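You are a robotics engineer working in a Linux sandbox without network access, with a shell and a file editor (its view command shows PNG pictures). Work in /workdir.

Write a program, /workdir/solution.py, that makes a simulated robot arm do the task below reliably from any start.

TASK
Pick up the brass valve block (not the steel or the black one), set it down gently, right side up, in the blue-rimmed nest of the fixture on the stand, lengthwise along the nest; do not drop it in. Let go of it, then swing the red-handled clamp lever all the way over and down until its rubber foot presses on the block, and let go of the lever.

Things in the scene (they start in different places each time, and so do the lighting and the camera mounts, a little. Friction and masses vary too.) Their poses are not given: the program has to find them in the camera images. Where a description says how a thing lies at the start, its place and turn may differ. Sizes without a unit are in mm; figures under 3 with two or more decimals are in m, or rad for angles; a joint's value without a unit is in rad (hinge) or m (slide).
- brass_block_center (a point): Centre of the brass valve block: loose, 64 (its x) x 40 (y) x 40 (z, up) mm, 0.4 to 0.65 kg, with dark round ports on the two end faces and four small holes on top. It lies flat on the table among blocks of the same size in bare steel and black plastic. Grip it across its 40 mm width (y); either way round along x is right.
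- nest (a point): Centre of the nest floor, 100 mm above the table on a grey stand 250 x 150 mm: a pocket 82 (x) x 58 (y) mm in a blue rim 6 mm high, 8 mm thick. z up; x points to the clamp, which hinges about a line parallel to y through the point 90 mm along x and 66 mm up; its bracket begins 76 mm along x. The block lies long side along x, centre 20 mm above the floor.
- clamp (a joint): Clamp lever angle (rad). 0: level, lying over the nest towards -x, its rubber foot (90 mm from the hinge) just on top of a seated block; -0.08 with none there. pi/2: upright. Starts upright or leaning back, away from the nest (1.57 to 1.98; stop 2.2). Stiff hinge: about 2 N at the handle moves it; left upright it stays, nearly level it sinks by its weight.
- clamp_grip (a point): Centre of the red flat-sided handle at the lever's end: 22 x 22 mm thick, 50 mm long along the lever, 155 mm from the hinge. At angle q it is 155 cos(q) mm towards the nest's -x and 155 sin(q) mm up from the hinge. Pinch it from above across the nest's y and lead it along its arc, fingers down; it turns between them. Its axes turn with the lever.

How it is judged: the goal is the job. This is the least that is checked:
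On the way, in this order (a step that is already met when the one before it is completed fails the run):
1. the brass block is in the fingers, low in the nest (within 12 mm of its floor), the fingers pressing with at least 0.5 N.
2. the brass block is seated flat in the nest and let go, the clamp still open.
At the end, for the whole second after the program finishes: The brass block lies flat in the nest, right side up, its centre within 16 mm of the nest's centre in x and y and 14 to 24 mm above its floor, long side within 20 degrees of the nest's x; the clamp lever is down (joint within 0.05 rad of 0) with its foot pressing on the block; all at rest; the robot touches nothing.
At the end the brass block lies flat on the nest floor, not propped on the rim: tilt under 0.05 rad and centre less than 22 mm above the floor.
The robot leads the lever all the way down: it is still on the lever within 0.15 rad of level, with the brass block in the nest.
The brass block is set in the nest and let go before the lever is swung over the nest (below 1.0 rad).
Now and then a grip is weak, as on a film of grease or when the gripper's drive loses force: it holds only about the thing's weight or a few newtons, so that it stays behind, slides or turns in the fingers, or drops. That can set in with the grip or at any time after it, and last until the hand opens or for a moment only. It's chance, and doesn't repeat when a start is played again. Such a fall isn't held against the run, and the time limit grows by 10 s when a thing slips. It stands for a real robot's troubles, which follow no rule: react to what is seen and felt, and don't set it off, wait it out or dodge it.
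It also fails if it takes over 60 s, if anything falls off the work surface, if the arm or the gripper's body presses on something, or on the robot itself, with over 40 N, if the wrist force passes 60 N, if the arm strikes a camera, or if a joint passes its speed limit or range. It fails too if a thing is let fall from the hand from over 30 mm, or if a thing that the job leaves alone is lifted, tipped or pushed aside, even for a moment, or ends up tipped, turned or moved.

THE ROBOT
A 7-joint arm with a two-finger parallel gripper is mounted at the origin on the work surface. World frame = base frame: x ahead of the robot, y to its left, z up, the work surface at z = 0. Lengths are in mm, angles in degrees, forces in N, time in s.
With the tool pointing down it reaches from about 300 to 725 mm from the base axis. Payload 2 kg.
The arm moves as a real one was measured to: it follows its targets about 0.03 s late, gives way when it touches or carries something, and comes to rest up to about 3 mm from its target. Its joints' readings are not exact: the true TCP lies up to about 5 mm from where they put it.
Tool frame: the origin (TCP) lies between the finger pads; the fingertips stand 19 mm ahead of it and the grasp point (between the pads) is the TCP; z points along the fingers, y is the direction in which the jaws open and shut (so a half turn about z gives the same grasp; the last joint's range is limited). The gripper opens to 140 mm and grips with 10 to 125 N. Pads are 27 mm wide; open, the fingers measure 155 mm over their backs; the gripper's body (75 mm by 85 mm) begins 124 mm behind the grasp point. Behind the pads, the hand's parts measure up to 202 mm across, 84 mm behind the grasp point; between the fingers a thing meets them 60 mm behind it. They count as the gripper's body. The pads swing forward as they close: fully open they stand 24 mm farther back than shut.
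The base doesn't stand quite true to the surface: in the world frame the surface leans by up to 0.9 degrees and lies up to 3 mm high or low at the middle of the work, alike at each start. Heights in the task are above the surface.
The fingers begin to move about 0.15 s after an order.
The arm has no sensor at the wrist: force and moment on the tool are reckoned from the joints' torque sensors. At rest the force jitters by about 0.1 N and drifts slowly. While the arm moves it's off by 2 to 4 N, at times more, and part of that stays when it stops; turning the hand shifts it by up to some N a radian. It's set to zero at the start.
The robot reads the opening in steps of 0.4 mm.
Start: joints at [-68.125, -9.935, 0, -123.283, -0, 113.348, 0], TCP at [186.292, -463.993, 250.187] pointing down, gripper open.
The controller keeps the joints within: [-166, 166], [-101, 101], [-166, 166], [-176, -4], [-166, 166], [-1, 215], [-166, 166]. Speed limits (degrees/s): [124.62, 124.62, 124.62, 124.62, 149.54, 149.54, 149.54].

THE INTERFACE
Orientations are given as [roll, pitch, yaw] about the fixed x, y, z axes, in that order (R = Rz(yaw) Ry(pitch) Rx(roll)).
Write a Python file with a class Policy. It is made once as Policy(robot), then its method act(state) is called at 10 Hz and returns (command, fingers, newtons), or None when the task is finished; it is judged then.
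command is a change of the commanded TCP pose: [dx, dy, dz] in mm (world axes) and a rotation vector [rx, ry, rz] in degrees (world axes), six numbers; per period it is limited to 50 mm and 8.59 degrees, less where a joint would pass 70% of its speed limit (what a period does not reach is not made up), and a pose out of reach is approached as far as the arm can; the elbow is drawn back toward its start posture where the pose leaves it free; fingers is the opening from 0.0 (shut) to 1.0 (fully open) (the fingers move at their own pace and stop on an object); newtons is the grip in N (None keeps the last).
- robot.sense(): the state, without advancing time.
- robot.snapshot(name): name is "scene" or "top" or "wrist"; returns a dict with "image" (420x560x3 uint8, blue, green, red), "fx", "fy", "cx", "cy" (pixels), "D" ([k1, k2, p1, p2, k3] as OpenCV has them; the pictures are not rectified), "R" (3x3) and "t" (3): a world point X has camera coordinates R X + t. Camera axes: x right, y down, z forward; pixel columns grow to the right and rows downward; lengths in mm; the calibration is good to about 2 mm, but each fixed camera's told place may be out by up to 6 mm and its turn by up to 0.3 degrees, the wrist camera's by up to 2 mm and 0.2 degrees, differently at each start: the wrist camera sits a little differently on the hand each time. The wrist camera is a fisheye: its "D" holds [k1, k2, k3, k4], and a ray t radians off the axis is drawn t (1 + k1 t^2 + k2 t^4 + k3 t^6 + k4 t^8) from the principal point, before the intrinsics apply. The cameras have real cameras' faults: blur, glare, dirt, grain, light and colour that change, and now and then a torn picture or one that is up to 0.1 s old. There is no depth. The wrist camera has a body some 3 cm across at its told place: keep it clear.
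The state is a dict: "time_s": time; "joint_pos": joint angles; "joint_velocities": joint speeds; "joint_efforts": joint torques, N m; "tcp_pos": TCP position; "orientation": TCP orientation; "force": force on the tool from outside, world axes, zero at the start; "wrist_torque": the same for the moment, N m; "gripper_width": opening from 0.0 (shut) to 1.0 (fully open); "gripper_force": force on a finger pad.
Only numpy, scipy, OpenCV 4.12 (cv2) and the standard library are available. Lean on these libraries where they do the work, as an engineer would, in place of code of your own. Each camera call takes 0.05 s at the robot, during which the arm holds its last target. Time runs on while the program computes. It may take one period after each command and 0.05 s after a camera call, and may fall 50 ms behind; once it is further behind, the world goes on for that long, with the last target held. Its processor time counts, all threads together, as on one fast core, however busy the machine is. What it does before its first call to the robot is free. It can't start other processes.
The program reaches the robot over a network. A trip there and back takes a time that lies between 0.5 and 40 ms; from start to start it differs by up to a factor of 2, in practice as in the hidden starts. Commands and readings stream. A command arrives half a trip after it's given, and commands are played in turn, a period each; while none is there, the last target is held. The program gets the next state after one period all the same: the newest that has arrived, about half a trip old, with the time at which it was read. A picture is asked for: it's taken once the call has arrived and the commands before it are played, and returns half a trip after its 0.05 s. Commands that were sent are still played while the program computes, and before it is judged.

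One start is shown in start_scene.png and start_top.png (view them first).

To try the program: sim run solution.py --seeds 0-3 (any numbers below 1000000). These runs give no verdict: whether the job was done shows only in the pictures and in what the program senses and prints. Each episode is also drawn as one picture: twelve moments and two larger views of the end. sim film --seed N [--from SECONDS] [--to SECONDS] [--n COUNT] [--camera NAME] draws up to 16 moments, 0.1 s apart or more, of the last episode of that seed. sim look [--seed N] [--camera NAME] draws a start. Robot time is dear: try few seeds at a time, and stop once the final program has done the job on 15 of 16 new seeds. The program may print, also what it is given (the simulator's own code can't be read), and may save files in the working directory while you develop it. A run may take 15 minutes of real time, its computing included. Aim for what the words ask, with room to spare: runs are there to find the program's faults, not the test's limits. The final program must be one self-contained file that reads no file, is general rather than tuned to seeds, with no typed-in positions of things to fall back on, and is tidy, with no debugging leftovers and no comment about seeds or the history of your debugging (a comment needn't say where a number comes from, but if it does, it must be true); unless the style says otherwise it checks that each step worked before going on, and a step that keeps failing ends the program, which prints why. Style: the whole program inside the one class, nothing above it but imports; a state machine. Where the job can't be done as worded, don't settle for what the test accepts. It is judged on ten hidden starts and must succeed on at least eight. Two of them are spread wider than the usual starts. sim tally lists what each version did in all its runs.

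View /workdir/start_scene.png

View /workdir/start_top.png

```bash
cd /workdir; ls -la; sim --help; sim run --help; sim look --help; sim film --help; nproc; python3 -c "import cv2,scipy,numpy;print(cv2.__version__,scipy.__version__,numpy.__version__)"
```

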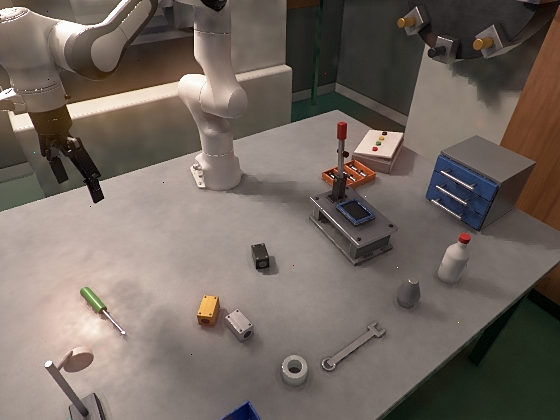

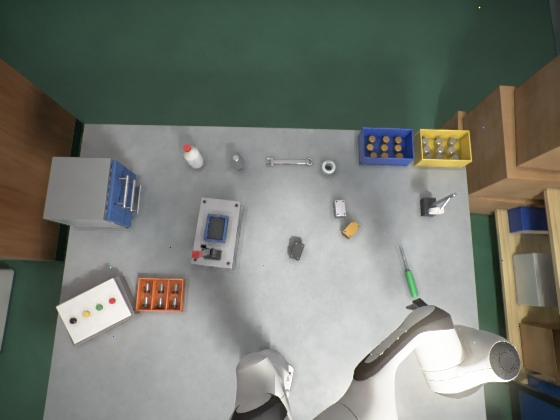

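```text
total 568
drwxr-xr-x  3 agent agent   4096 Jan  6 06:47 .
drwxr-xr-x 23 root  root    4096 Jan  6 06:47 ..
drwxr-xr-x  2 agent agent   4096 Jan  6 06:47 pics
-rw-r--r--  1 agent agent 305404 Jan  1  1970 start_scene.png
-rw-r--r--  1 agent agent 260002 Jan  1  1970 start_top.png
usage: sim [-h] {run,look,film,tally} ...

positional arguments:
  {run,look,film,tally}

options:
  -h, --help            show this help message and exit
usage: sim run [-h] [--seeds SEEDS] [--film] program

positional arguments:
  program

options:
  -h, --help     show this help message and exit
  --seeds SEEDS
  --film
usage: sim look [-h] [--seed SEED] [--camera CAMERA]

options:
  -h, --help       show this help message and exit
  --seed SEED
  --camera CAMERA
usage: sim film [-h] [--seed SEED] [--from START] [--to STOP] [--n N]
                [--camera CAMERA]

options:
  -h, --help       show this help message and exit
  --seed SEED
  --from START
  --to STOP
  --n N
  --camera CAMERA
4
4.12.0 1.16.1 2.3.5
```

```bash
cd /workdir; for s in 1 2 3 4 5 6; do sim look --seed $s; done; sim look --seed 1 --camera wrist; ls pics; sim tally
```

```text
picture: /workdir/pics/look_1.png
picture: /workdir/pics/look_2.png
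picture: /workdir/pics/look_3.png
picture: /workdir/pics/look_4.png
picture: /workdir/pics/look_5.png
picture: /workdir/pics/look_6.png
picture: /workdir/pics/look_7.png
look_1.png
look_2.png
look_3.png
look_4.png
look_5.png
look_6.png
look_7.png
no runs yet
```

```bash
cd /workdir; python3 -c "
import cv2,numpy as np
I=[cv2.imread(f'pics/look_{i}.png') for i in range(1,8)]
print([i.shape for i in I])
"; for s in 1 2 3 4 5 6; do sim look --seed $s --camera top; done
```

View /workdir/pics/look_1.png

View /workdir/pics/look_7.png

```text
[(420, 560, 3), (420, 560, 3), (420, 560, 3), (420, 560, 3), (420, 560, 3), (420, 560, 3), (420, 560, 3)]
picture: /workdir/pics/look_8.png
picture: /workdir/pics/look_9.png
picture: /workdir/pics/look_10.png
picture: /workdir/pics/look_11.png
picture: /workdir/pics/look_12.png
picture: /workdir/pics/look_13.png
```

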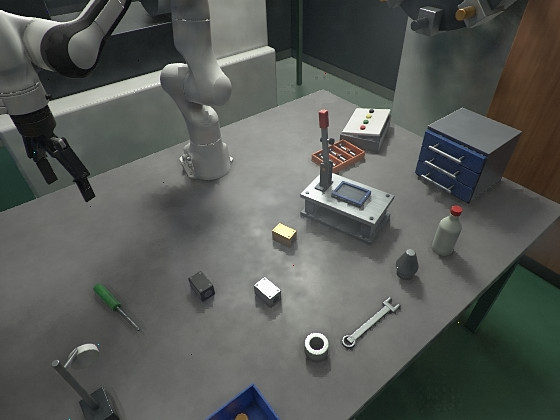

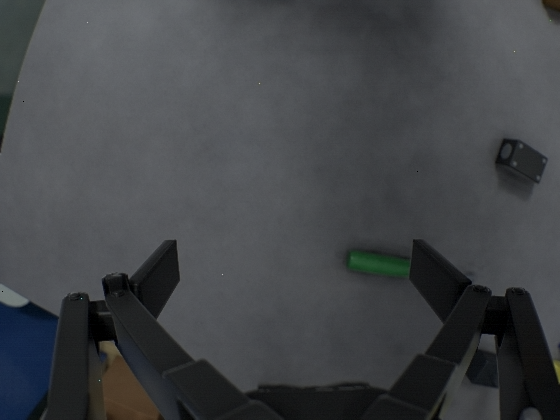

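```bash
cd /workdir; for s in 7 8 9 10 11 12; do sim look --seed $s --camera top; done >/dev/null; python3 -c "
import cv2,numpy as np
def t(ids,n):
  I=[cv2.imread(f'pics/look_{i}.png') for i in ids]
  cv2.imwrite(n,np.vstack([np.hstack(I[k:k+3]) for k in range(0,len(I),3)]))
t(range(1,7),'a.png');t(range(8,20),'b.png')
"
```

View /workdir/a.png

View /workdir/b.png

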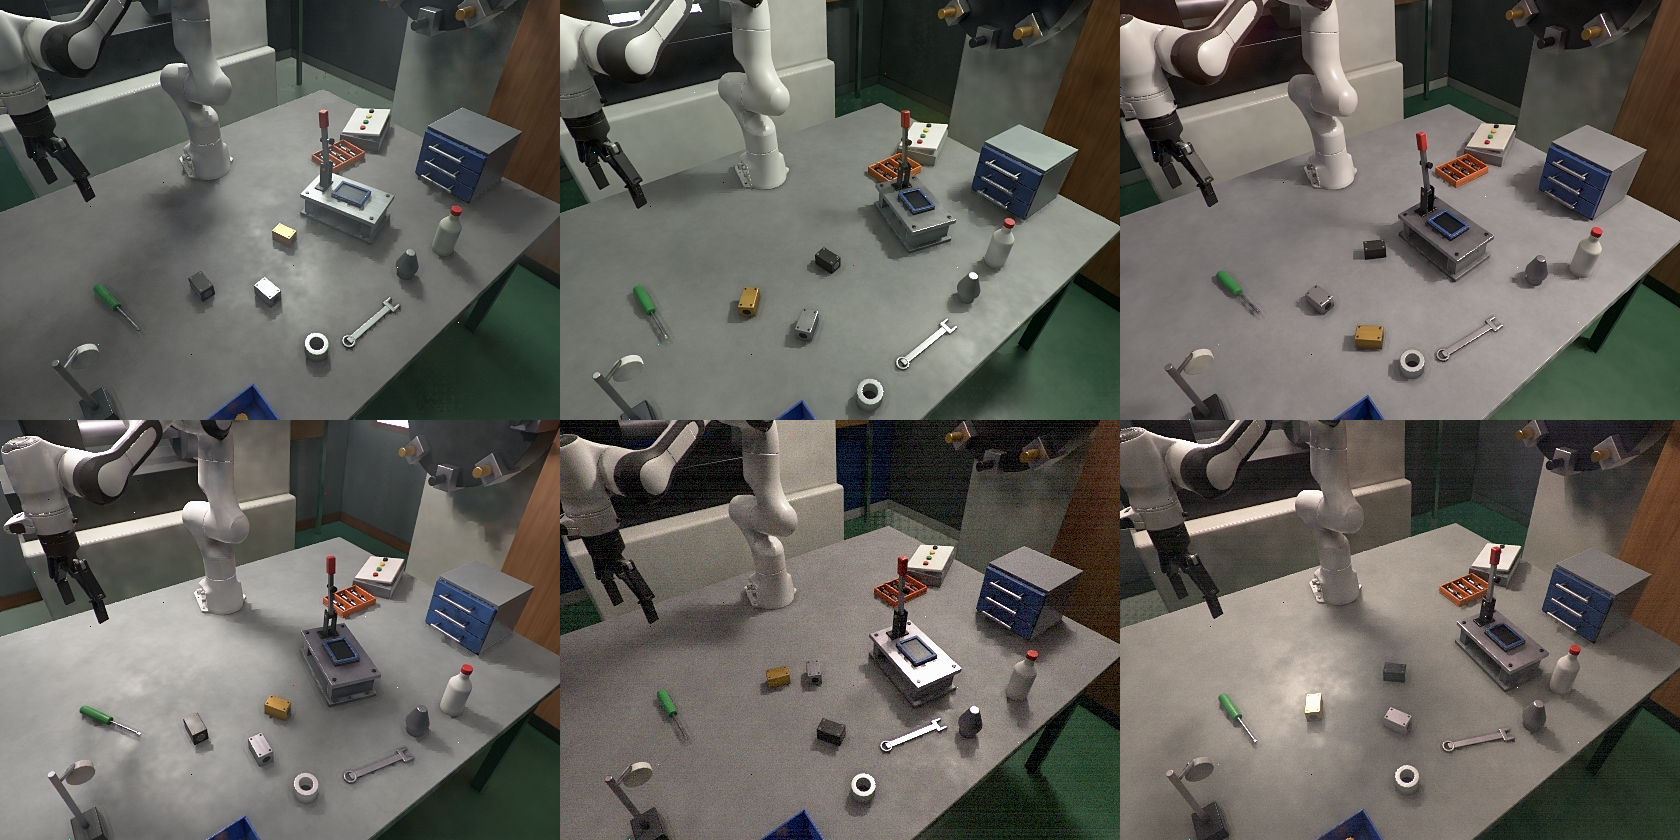

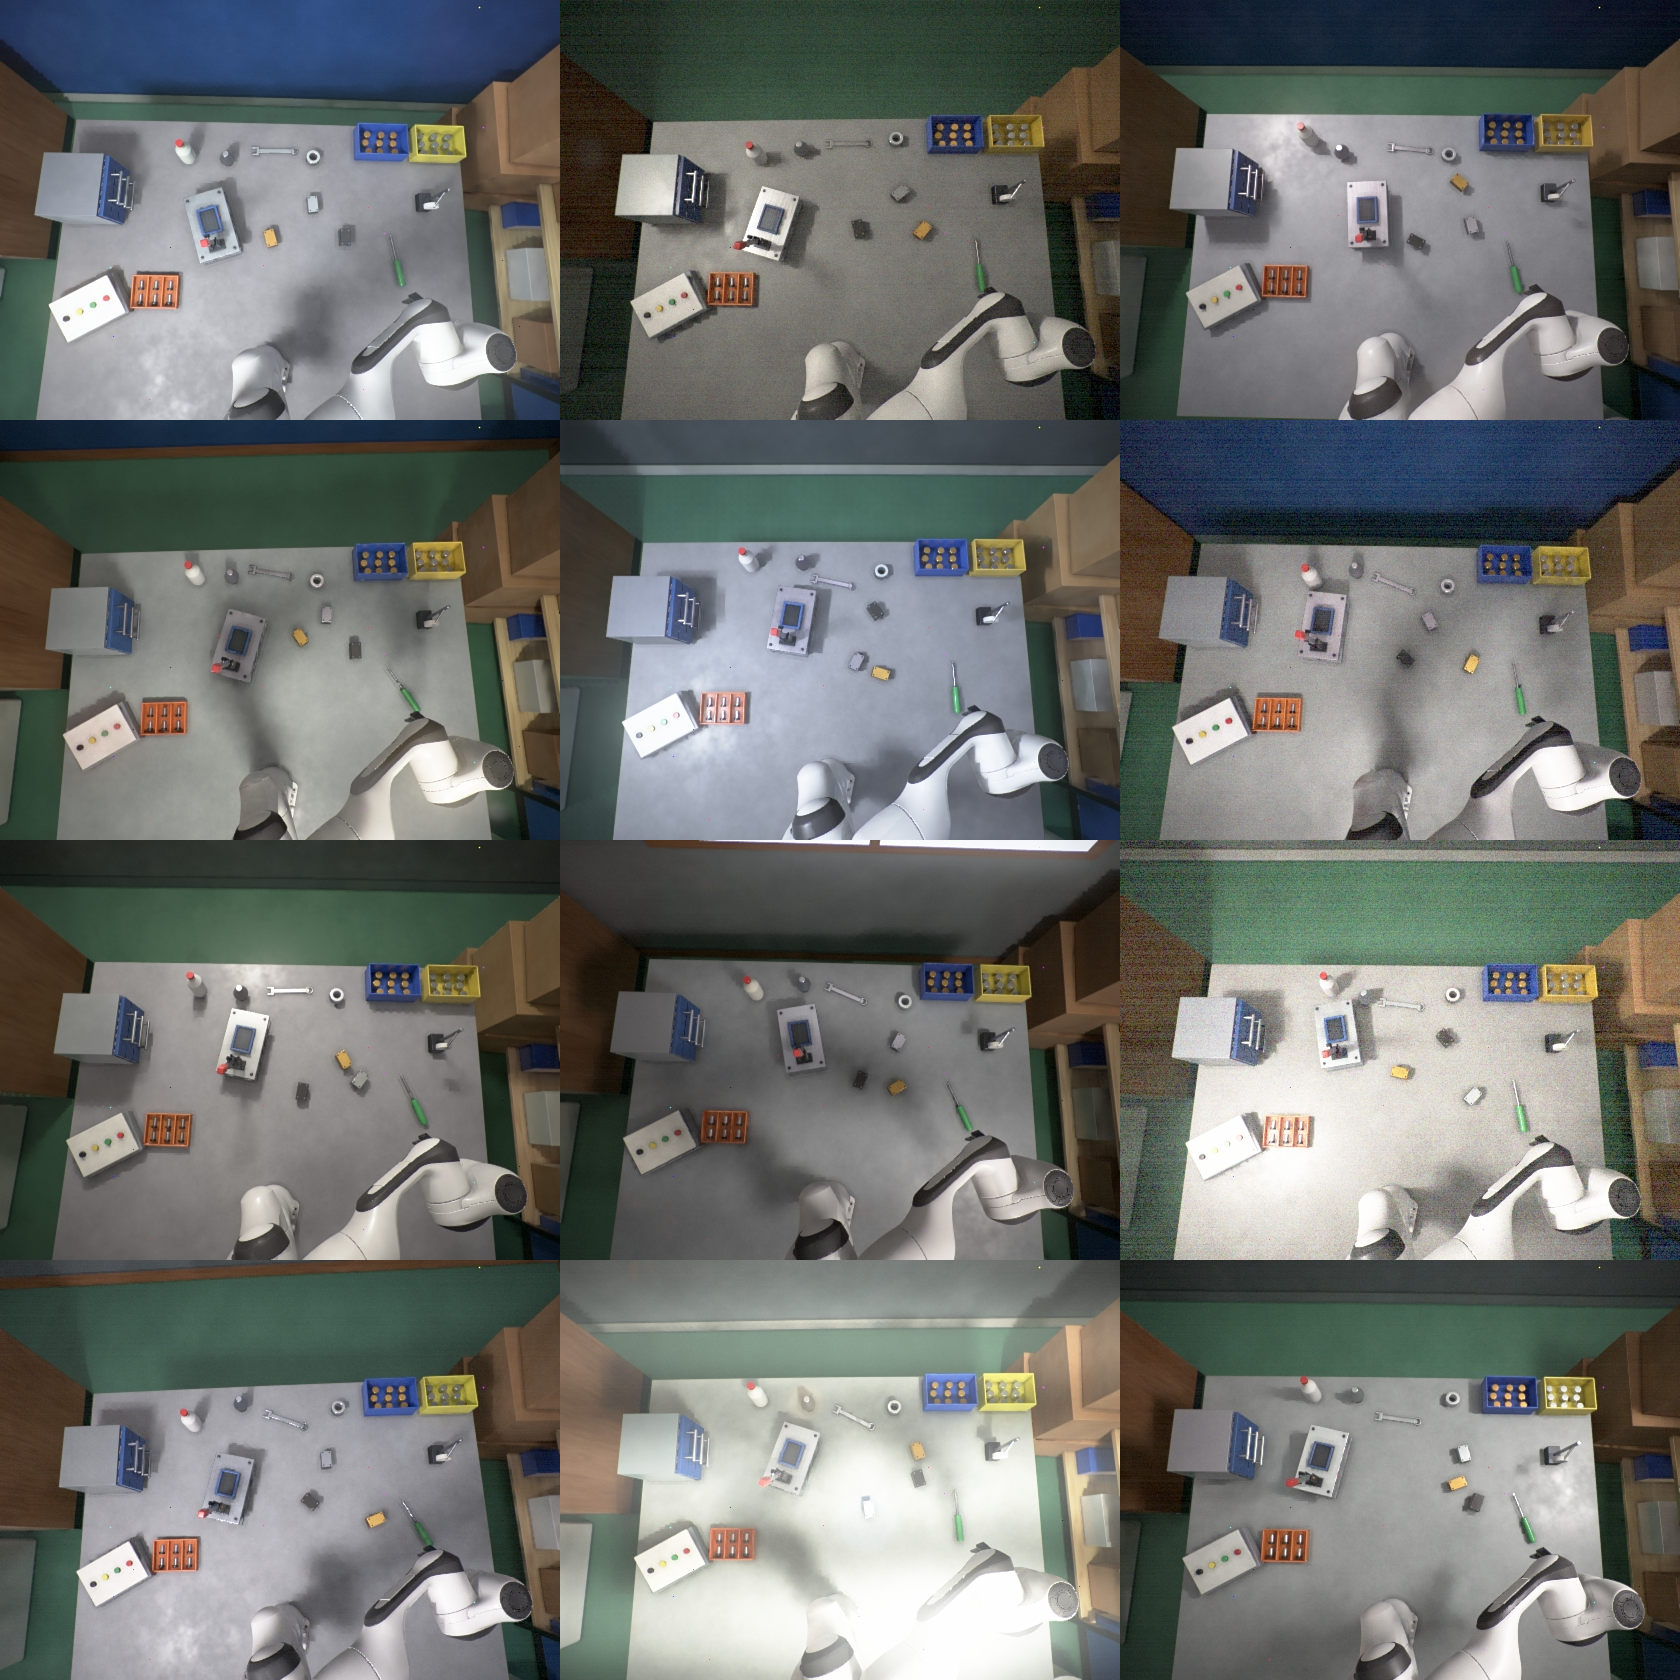

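```bash
cd /workdir; mkdir -p data; cat > probe0.py <<'E'
import pickle, time, numpy as np, glob
class Policy:
    def __init__(s, robot): s.r=robot
    def act(s, st):
        d={'st':st}
        for n in ('top','scene','wrist'):
            d[n]=[s.r.snapshot(n) for _ in range(2)]
        k=len(glob.glob('/workdir/data/s0_*'))
        pickle.dump(d,open('/workdir/data/s0_%d.pkl'%time.time_ns(),'wb'))
        np.set_printoptions(precision=3,suppress=True)
        if k==0:
            print(st)
            for n in ('top','scene','wrist'):
                c=d[n][0]; print(n,{k:v for k,v in c.items() if k!='image'}, -np.array(c['R']).T@c['t'])
        return None
E
time sim run probe0.py --seeds 1; ls data
```

```text
seed 1: ran (1.65 s)
  peaks (forces smoothed over 0.04 s; joint_speed as a share of its limit): {'wrist_N': 0.05, 'joint_speed': 0.0}
  printed:
    {'time_s': 0.0, 'joint_pos': array([ -68.124,   -9.952,    0.001, -123.41 ,   -0.005,  113.387,
             -0.   ]), 'joint_velocities': array([-0.17 , -0.038,  0.225,  0.156,  0.123,  0.161,  0.082]), 'joint_efforts': array([  0.055, -26.118,  -0.044,  24.762,   0.676,   2.777,   0.114]), 'tcp_pos': array([ 186.034, -463.392,  249.348]), 'orientation': array([179.995,   0.071, -68.121]), 'force': array([0., 0., 0.]), 'wrist_torque': array([ 0.005, -0.01 ,  0.003]), 'gripper_force': 0.0, 'gripper_width': 0.999}
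    top {'fx': 342.97375, 'fy': 342.57124999999996, 'cx': 283.70875, 'cy': 212.5975, 'D': array([-0.053,  0.058,  0.   ,  0.   , -0.019]), 'R': array([[ 0.014, -0.999,  0.034],
           [-0.983, -0.02 , -0.183],
           [ 0.184, -0.031, -0.982]]), 't': array([ -66.835,  554.556, 1242.154])} [ 317.723  -17.034 1324.276]
    scene {'fx': 377.475, 'fy': 377.06666666666666, 'cx': 287.94083333333333, 'cy': 210.02499999999998, 'D': array([-0.055,  0.064,  0.   , -0.   , -0.021]), 'R': array([[ 0.622,  0.783, -0.02 ],
           [ 0.518, -0.431, -0.739],
           [-0.587,  0.45 , -0.673]]), 't': array([-292.528, -162.597, 1424.968])} [1102.601 -482.054  833.33 ]
    wrist {'fx': 366.8875, 'fy': 366.625, 'cx': 279.5, 'cy': 209.5, 'D': array([-0.012,  0.   ,  0.   ,  0.   ]), 'R': array([[ 0.928,  0.372,  0.001],
           [ 0.361, -0.903,  0.231],
           [ 0.087, -0.214, -0.973]]), 't': array([  10.842, -514.911,  344.299])} [ 146.186 -395.317  454.034]
1 run
s0_1799218136493322791.pkl

real	0m3.700s
user	0m0.018s
sys	0m0.013s
```

```bash
cd /workdir; mkdir -p looks; for s in $(seq 1 40); do for c in top scene; do p=$(sim look --seed $s --camera $c | awk '{print $2}'); mv $p looks/${c}_$s.png; done; done
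cat > c0.py <<'E'
import cv2,numpy as np,pickle,glob
d=pickle.load(open(glob.glob('data/s0_*')[0],'rb'))
def ortho(c,img,z,x0=-100,y0=-750,px=3,size=(300,500)):
    K=np.array([[c['fx'],0,c['cx']],[0,c['fy'],c['cy']],[0,0,1]])
    H=np.c_[c['R'][:,0]*px,c['R'][:,1]*px,c['R']@[x0,y0,z]+c['t']]
    m=cv2.initUndistortRectifyMap(K,c['D'],np.eye(3),np.linalg.inv(H),size,cv2.CV_32FC1)
    return cv2.remap(img,*m,cv2.INTER_LINEAR)
out=[]
for s in range(1,41):
    im=cv2.imread(f'looks/top_{s}.png'); out.append(im[100:300,150:430])
cv2.imwrite('a.png',np.vstack([np.hstack(out[k:k+5]) for k in range(0,40,5)]))
out=[]
for s in range(1,41):
    im=cv2.imread(f'looks/scene_{s}.png'); out.append(im[110:370,150:450])
cv2.imwrite('b.png',np.vstack([np.hstack(out[k:k+6]) for k in range(0,36,6)]))
E
python3 c0.py
```

View /workdir/a.png

View /workdir/b.png

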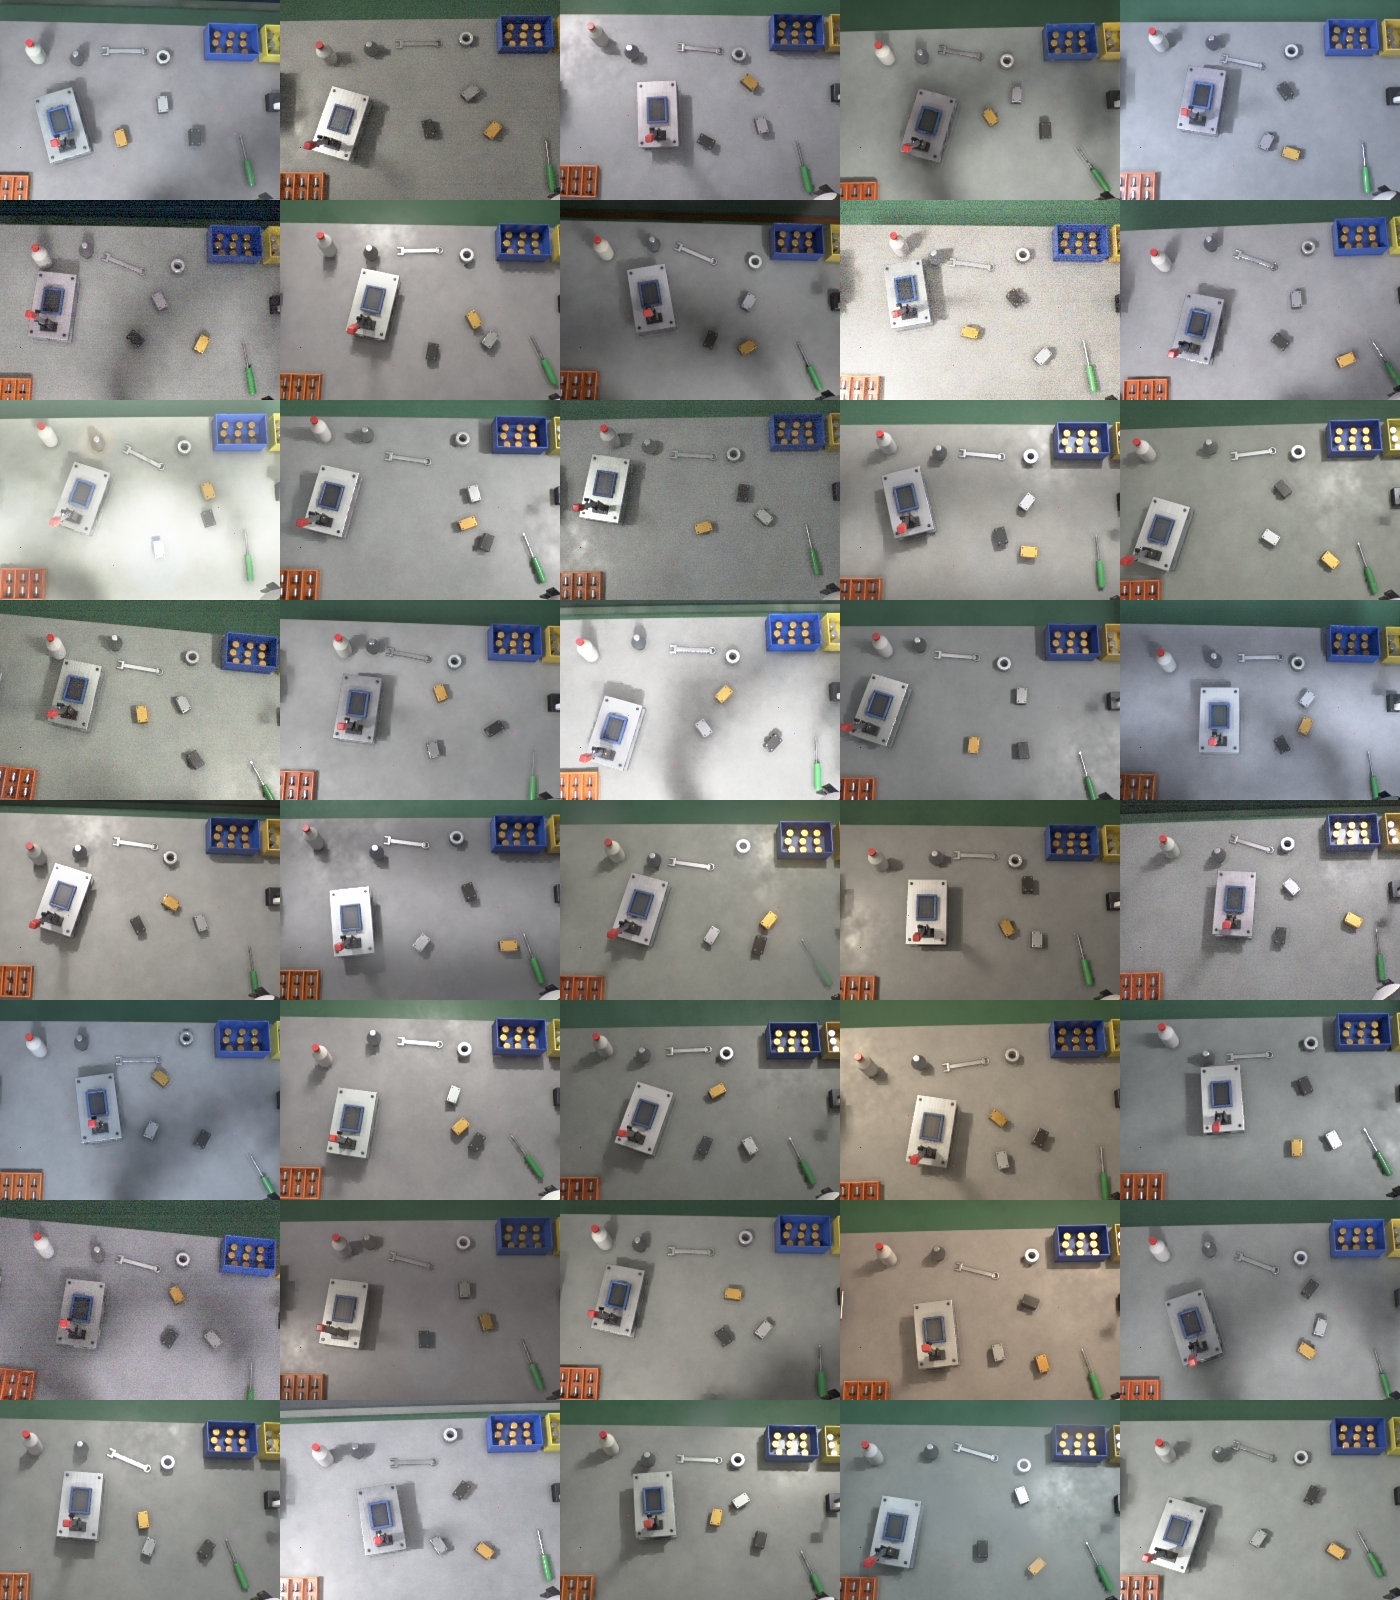

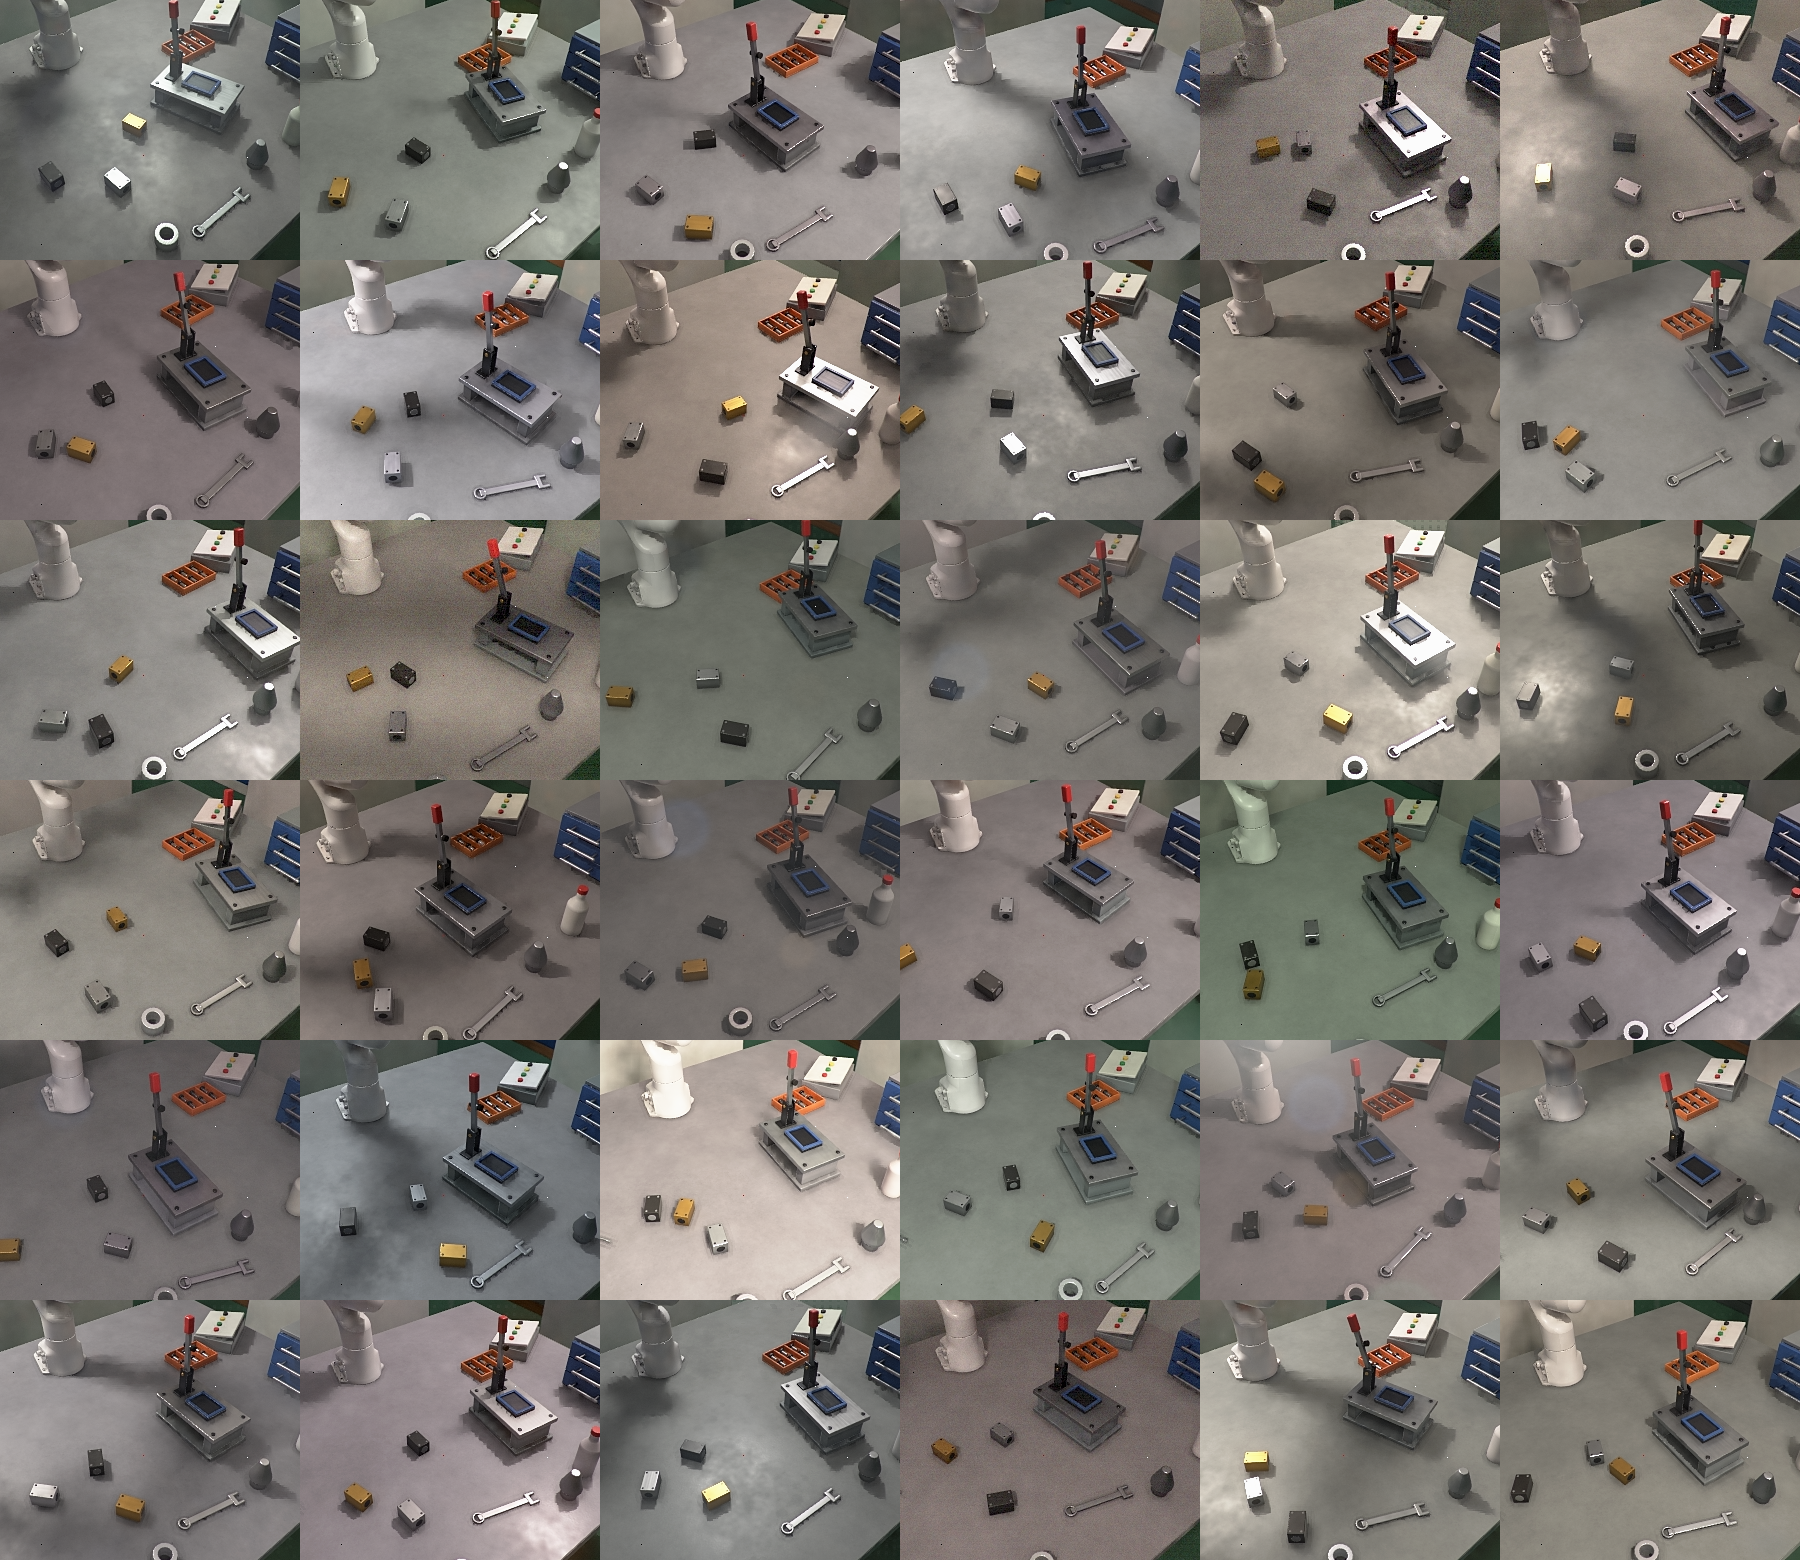

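```bash
cd /workdir; cat > probe1.py <<'E'
import pickle, time
import cv2, numpy as np
from scipy.spatial.transform import Rotation
class Policy:
    def __init__(s, robot):
        cv2.setNumThreads(1)
        s.robot=robot; s.gen=None; s.fingers=1.0; s.log=[]; s.tr=[]
    def act(s, st):
        s.st=st; s.tr.append(st)
        if s.gen is None: s.gen=s.run()
        c=next(s.gen,None)
        if c is None:
            pickle.dump((s.log,s.tr),open('/workdir/data/s1_%d.pkl'%time.time_ns(),'wb')); return None
        return c,s.fingers,40
    def snap(s,n):
        f=[s.robot.snapshot(n) for _ in range(3)]
        c=dict(f[-1]); c['image']=np.median([x['image'] for x in f],0).astype(np.uint8); c['name']=n
        s.log.append((c,f,s.st)); return c
    def ortho(s,c,z,x0=200,y0=-560,px=4,size=(140,280)):
        K=np.array([[c['fx'],0,c['cx']],[0,c['fy'],c['cy']],[0,0,1]])
        H=np.c_[c['R'][:,0]*px,c['R'][:,1]*px,c['R']@[x0,y0,z]+c['t']]
        m=cv2.initUndistortRectifyMap(K,c['D'],np.eye(3),np.linalg.inv(H),size,cv2.CV_32FC1)
        im=cv2.remap(c['image'],*m,cv2.INTER_LINEAR).astype(np.float32)
        return im/np.median(im.reshape(-1,3),0)
    def match(s,score,half,ring):
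        best=(-9,)
        g=(np.arange(41)-20)*4.; X,Y=np.meshgrid(g,g)
        for a in np.radians(np.arange(-90,90,5)):
            u=abs(X*np.cos(a)+Y*np.sin(a))-half[0]; v=abs(-X*np.sin(a)+Y*np.cos(a))-half[1]; d=np.maximum(u,v)
            pos=(d<0)&(d>-ring); neg=~pos&(d<14)
            r=cv2.filter2D(score,-1,(pos/pos.sum()-neg/neg.sum()).astype(np.float32))
            _,m,_,l=cv2.minMaxLoc(r)
            if m>best[0]: best=(m,200+4*l[0],-560+4*l[1],np.degrees(a))
        return best
    def rot(s,p): return Rotation.from_euler('xyz',[180,p[4],p[3]],degrees=True)
    def move(s,goal,v=350):
        goal=np.array(goal,float); a=s.pose.copy(); d=goal-a
        n=int(np.ceil(10*max(0.3,1.5*np.linalg.norm(d[:3])/v,1.5*abs(d[3:]).max()/70)))
        for k in range(1,n+1):
            t=k/n; p=a+d*t*t*(3-2*t)
            c=np.r_[p[:3]-s.pose[:3],(s.rot(p)*s.rot(s.pose).inv()).as_rotvec(degrees=True)]
            s.pose=p; yield c
    def settle(s):
        for k in range(3):
            for _ in range(3): yield np.zeros(6)
            e=np.r_[s.pose[:3]-s.st['tcp_pos'],(s.rot(s.pose)*Rotation.from_euler('xyz',s.st['orientation'],degrees=True).inv()).as_rotvec(degrees=True)]
            print('t',round(s.st['time_s'],2),'err',e.round(2),'F',s.st['force'].round(1),'q',s.st['joint_pos'].round())
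            if k<2: yield e
    def run(s):
        s.pose=np.r_[s.st['tcp_pos'],s.st['orientation'][2],0]
        c=s.snap('top'); s.snap('scene')
        b,g,r=cv2.split(s.ortho(c,106)); N=s.match(np.clip((b-r)/(b+r+.2),0,.3),(49,37),8)
        b,g,r=cv2.split(s.ortho(c,35)); B=s.match(np.clip((np.minimum(g*1.2,r)-b)/(b+r+.2),0,.3),(32,20),99)
        print(N,B)
        s.fingers=60/140
        a=np.radians(N[3]); ex=np.array([np.cos(a),np.sin(a)]); ey=np.array([-ex[1],ex[0]]); n=np.array(N[1:3])
        via=n-170*ey
        yield from s.move([*via,180,N[3],13])
        yield from s.move([*n,180,N[3],13]); yield from s.settle(); s.snap('wrist')
        yield from s.move([*n,400,N[3],13]); 
        yield from s.move([*(n-110*ex),400,N[3],0]); yield from s.settle(); s.snap('wrist')
        yield from s.move([*via,400,N[3],13]); 
        yield from s.move([B[1],B[2],180,B[3],13]); yield from s.settle(); s.snap('wrist')
        yield from s.move([B[1],B[2],90,B[3],13]); yield from s.settle(); s.snap('wrist')
E
time sim run probe1.py --seeds 2-3;sim run probe1.py --seeds 11; python3 -c "
import pickle,glob,cv2,numpy as np
rows=[]
for f in sorted(glob.glob('data/s1_*')):
  L,_=pickle.load(open(f,'rb')); rows.append(np.hstack([L[i][0]['image'] for i in (2,3,5)]))
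cv2.imwrite('a.png',np.vstack(rows))"
```

View /workdir/a.png

```text
seed 2: ran (15.22 s, 0.12 s of it while the program computed)
  peaks (forces smoothed over 0.04 s; joint_speed as a share of its limit): {'wrist_N': 5.46, 'joint_speed': 0.79}
  printed:
    (0.07975997030735016, 516, 252, np.float64(-14.999999999999998)) (0.21876542270183563, 484, -312, np.float64(-45.0))
    t 4.29 err [-1.29  1.55  0.63  0.04  0.02  0.16] F [0.7 0.2 0.8] q [   1.   17.   23. -100.    2.  106.   38.]
    t 4.69 err [-0.03 -0.25 -0.01  0.04 -0.   -0.  ] F [2.1 0.7 1.7] q [   4.   17.   20. -100.    3.  106.   38.]
    t 5.09 err [ 0.02 -0.41 -0.07  0.01  0.01 -0.02] F [2.5 0.9 1.3] q [   7.   16.   17. -100.    3.  106.   37.]
    t 7.08 err [-13.97   2.78   0.53  -0.59  -1.69  -0.05] F [ 0.4 -0.9 -0.6] q [ 18.  -8.  13. -99.   3.  90.  46.]
    t 7.47 err [ 2.49  1.37 -1.23  0.15  0.05  0.12] F [ 0.4  0.2 -0.6] q [  21.  -11.   12. -102.    2.   91.   48.]
    t 7.88 err [ 0.32 -2.24 -1.12 -0.14  0.12 -0.15] F [-0.7  0.3 -1.1] q [  23.  -11.   10. -102.    2.   91.   48.]
    t 11.26 err [ 0.2  -2.82 -0.24  0.01  0.16 -0.22] F [ 0.7 -1.1 -0.4] q [-21.  19. -15. -96.   7. 102.   7.]
    t 11.66 err [ 0.1  -0.25 -0.23  0.04  0.11  0.  ] F [ 0.2 -1.  -0.5] q [-23.  19. -13. -96.   6. 101.   7.]
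    t 12.06 err [ 0.09  0.21 -0.17  0.01  0.03  0.01] F [ 0.9 -1.2 -0.2] q [-25.  19. -11. -96.   6. 101.   8.]
    t 12.94 err [ 0.07  0.36 -4.4  -0.03  0.06  0.05] F [-0.2 -1.4  0.8] q [ -28.   24.   -7. -102.    6.  112.    8.]
    t 13.34 err [-0.44  0.48  3.97  0.06 -0.02 -0.03] F [-0.3 -0.7  0.2] q [ -29.   24.   -6. -102.    5.  113.    8.]
    t 13.74 err [ 0.3  -0.37 -0.26 -0.02 -0.03 -0.01] F [ 0.1 -0.4 -1. ] q [ -30.   24.   -5. -102.    5.  113.    8.]
seed 3: ran (14.2 s, 0.11 s of it while the program computed)
  peaks (forces smoothed over 0.04 s; joint_speed as a share of its limit): {'wrist_N': 5.91, 'joint_speed': 0.8}
  printed:
    (0.11309816688299179, 528, 88, np.float64(5.0)) (0.2250244915485382, 656, -268, np.float64(45.0))
    t 3.87 err [ 0.01  2.78  0.24  0.12 -0.06  0.13] F [-2.6 -0.1 -1.9] q [  -9.   12.   19. -106.   -3.  104.    6.]
    t 4.27 err [-0.26 -0.72  0.38  0.04 -0.02  0.  ] F [-1.8  0.2 -1.5] q [  -6.   12.   16. -105.   -2.  104.    6.]
    t 4.67 err [-0.41 -0.61 -0.25  0.01  0.03 -0.02] F [-2.7  0.2 -1. ] q [  -4.   12.   14. -105.   -2.  104.    6.]
    t 6.65 err [-2.299e+01 -3.260e+00 -1.400e-01  2.000e-02 -2.520e+00 -1.400e-01] F [-0.8  0.6 -0.4] q [   1.  -17.    7. -107.    2.   88.    3.]
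    t 7.05 err [ 2.86 -0.47 -0.95  0.03  0.06 -0.03] F [-0.7 -1.4 -1.9] q [   3.  -24.    6. -114.    2.   91.    3.]
    t 7.45 err [-0.27  0.01 -1.86 -0.    0.15 -0.05] F [-2.2 -1.5 -2.2] q [   4.  -23.    5. -114.    2.   91.    4.]
    t 10.23 err [-1.48  0.42 -1.44 -0.06  0.33  0.02] F [-2.6 -0.9 -1.3] q [-15.  38.  -4. -66.  -9.  99. -61.]
    t 10.63 err [ 0.53 -0.41 -0.07 -0.1  -0.05  0.01] F [-3.2 -0.8 -1.7] q [-15.  38.  -4. -66.  -9.  98. -61.]
    t 11.03 err [ 0.62 -0.04 -0.24  0.02 -0.08  0.01] F [-2.9 -0.7 -1.7] q [-14.  38.  -4. -66.  -9.  98. -61.]
    t 11.92 err [ 0.11  0.02 -4.07  0.12  0.02  0.01] F [-1.7 -1.  -1.4] q [-14.  41.  -4. -74.  -9. 109. -59.]
    t 12.32 err [-0.65  0.91  3.78  0.14  0.02 -0.06] F [-2.1 -1.3 -1.9] q [-14.  42.  -4. -74.  -9. 110. -59.]
    t 12.72 err [ 0.43 -0.09 -0.12 -0.02 -0.03  0.03] F [-2.4 -0.8 -3.1] q [-14.  42.  -4. -74.  -9. 109. -59.]
seed 2 drawn, picture: /workdir/pics/film_3_2.png
seed 3 drawn, picture: /workdir/pics/film_3_3.png
2 run
seed 11: ran (14.89 s, 0.1 s of it while the program computed)
  peaks (forces smoothed over 0.04 s; joint_speed as a share of its limit): {'wrist_N': 8.17, 'joint_speed': 0.85}
  printed:
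    (0.08655532449483871, 592, 172, np.float64(-20.0)) (0.14806905388832092, 616, -316, np.float64(14.999999999999998))
    t 4.16 err [-1.2   1.97  0.62  0.01  0.02  0.17] F [ 2.5 -0.7  1. ] q [ -3.  25.  19. -88.  -1. 101.  35.]
    t 4.56 err [-0.12 -0.45 -0.08  0.05 -0.   -0.01] F [ 3.  -0.9  0.4] q [ -1.  25.  16. -88.   0. 101.  35.]
    t 4.96 err [ 0.21 -0.42 -0.11  0.03 -0.02 -0.02] F [ 3.4 -0.3  0.3] q [  1.  25.  14. -88.   1. 101.  34.]
    t 6.94 err [-52.14  15.01  -2.96  -2.14  -5.58  -0.12] F [ 3.   0.3 -1.5] q [  8.  10.  11. -76.   2.  81.  39.]
    t 7.34 err [-28.51   7.82  -4.89  -1.    -3.04  -0.03] F [ 3.7 -1.9  0.3] q [ 10.   3.  10. -85.   1.  85.  41.]
    t 7.74 err [-4.5   1.29 -2.3  -0.19 -0.43  0.  ] F [ 2.9 -2.6  0.5] q [ 12.  -3.  10. -93.   1.  90.  42.]
    t 10.93 err [-5.68 -1.95 -1.72 -0.02 -0.4  -0.17] F [ 3.1 -0.1 -0.4] q [-20.  43.  -5. -57.  -5.  90. -39.]
    t 11.32 err [ 0.8  -0.88 -0.71 -0.13 -0.04 -0.04] F [ 4.   0.  -0.2] q [-20.  41.  -5. -61.  -5.  92. -39.]
    t 11.72 err [ 0.3   0.32  0.18  0.05 -0.06  0.01] F [ 3.8 -0.3 -0.4] q [-20.  41.  -5. -61.  -5.  92. -39.]
    t 12.61 err [-0.12  0.47 -3.75  0.15  0.02  0.09] F [3.3 0.8 0.4] q [-21.  43.  -4. -70.  -5. 103. -37.]
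    t 13.01 err [-0.6   0.56  3.94  0.06  0.02  0.02] F [ 2.8  1.6 -1. ] q [-21.  44.  -4. -70.  -5. 103. -37.]
    t 13.41 err [ 0.36 -0.35 -0.13 -0.05 -0.03  0.04] F [ 2.4  1.3 -1.5] q [-21.  44.  -4. -70.  -5. 103. -37.]
seed 11 drawn, picture: /workdir/pics/film_4_11.png
1 run

real	0m18.270s
user	0m0.033s
sys	0m0.004s
```

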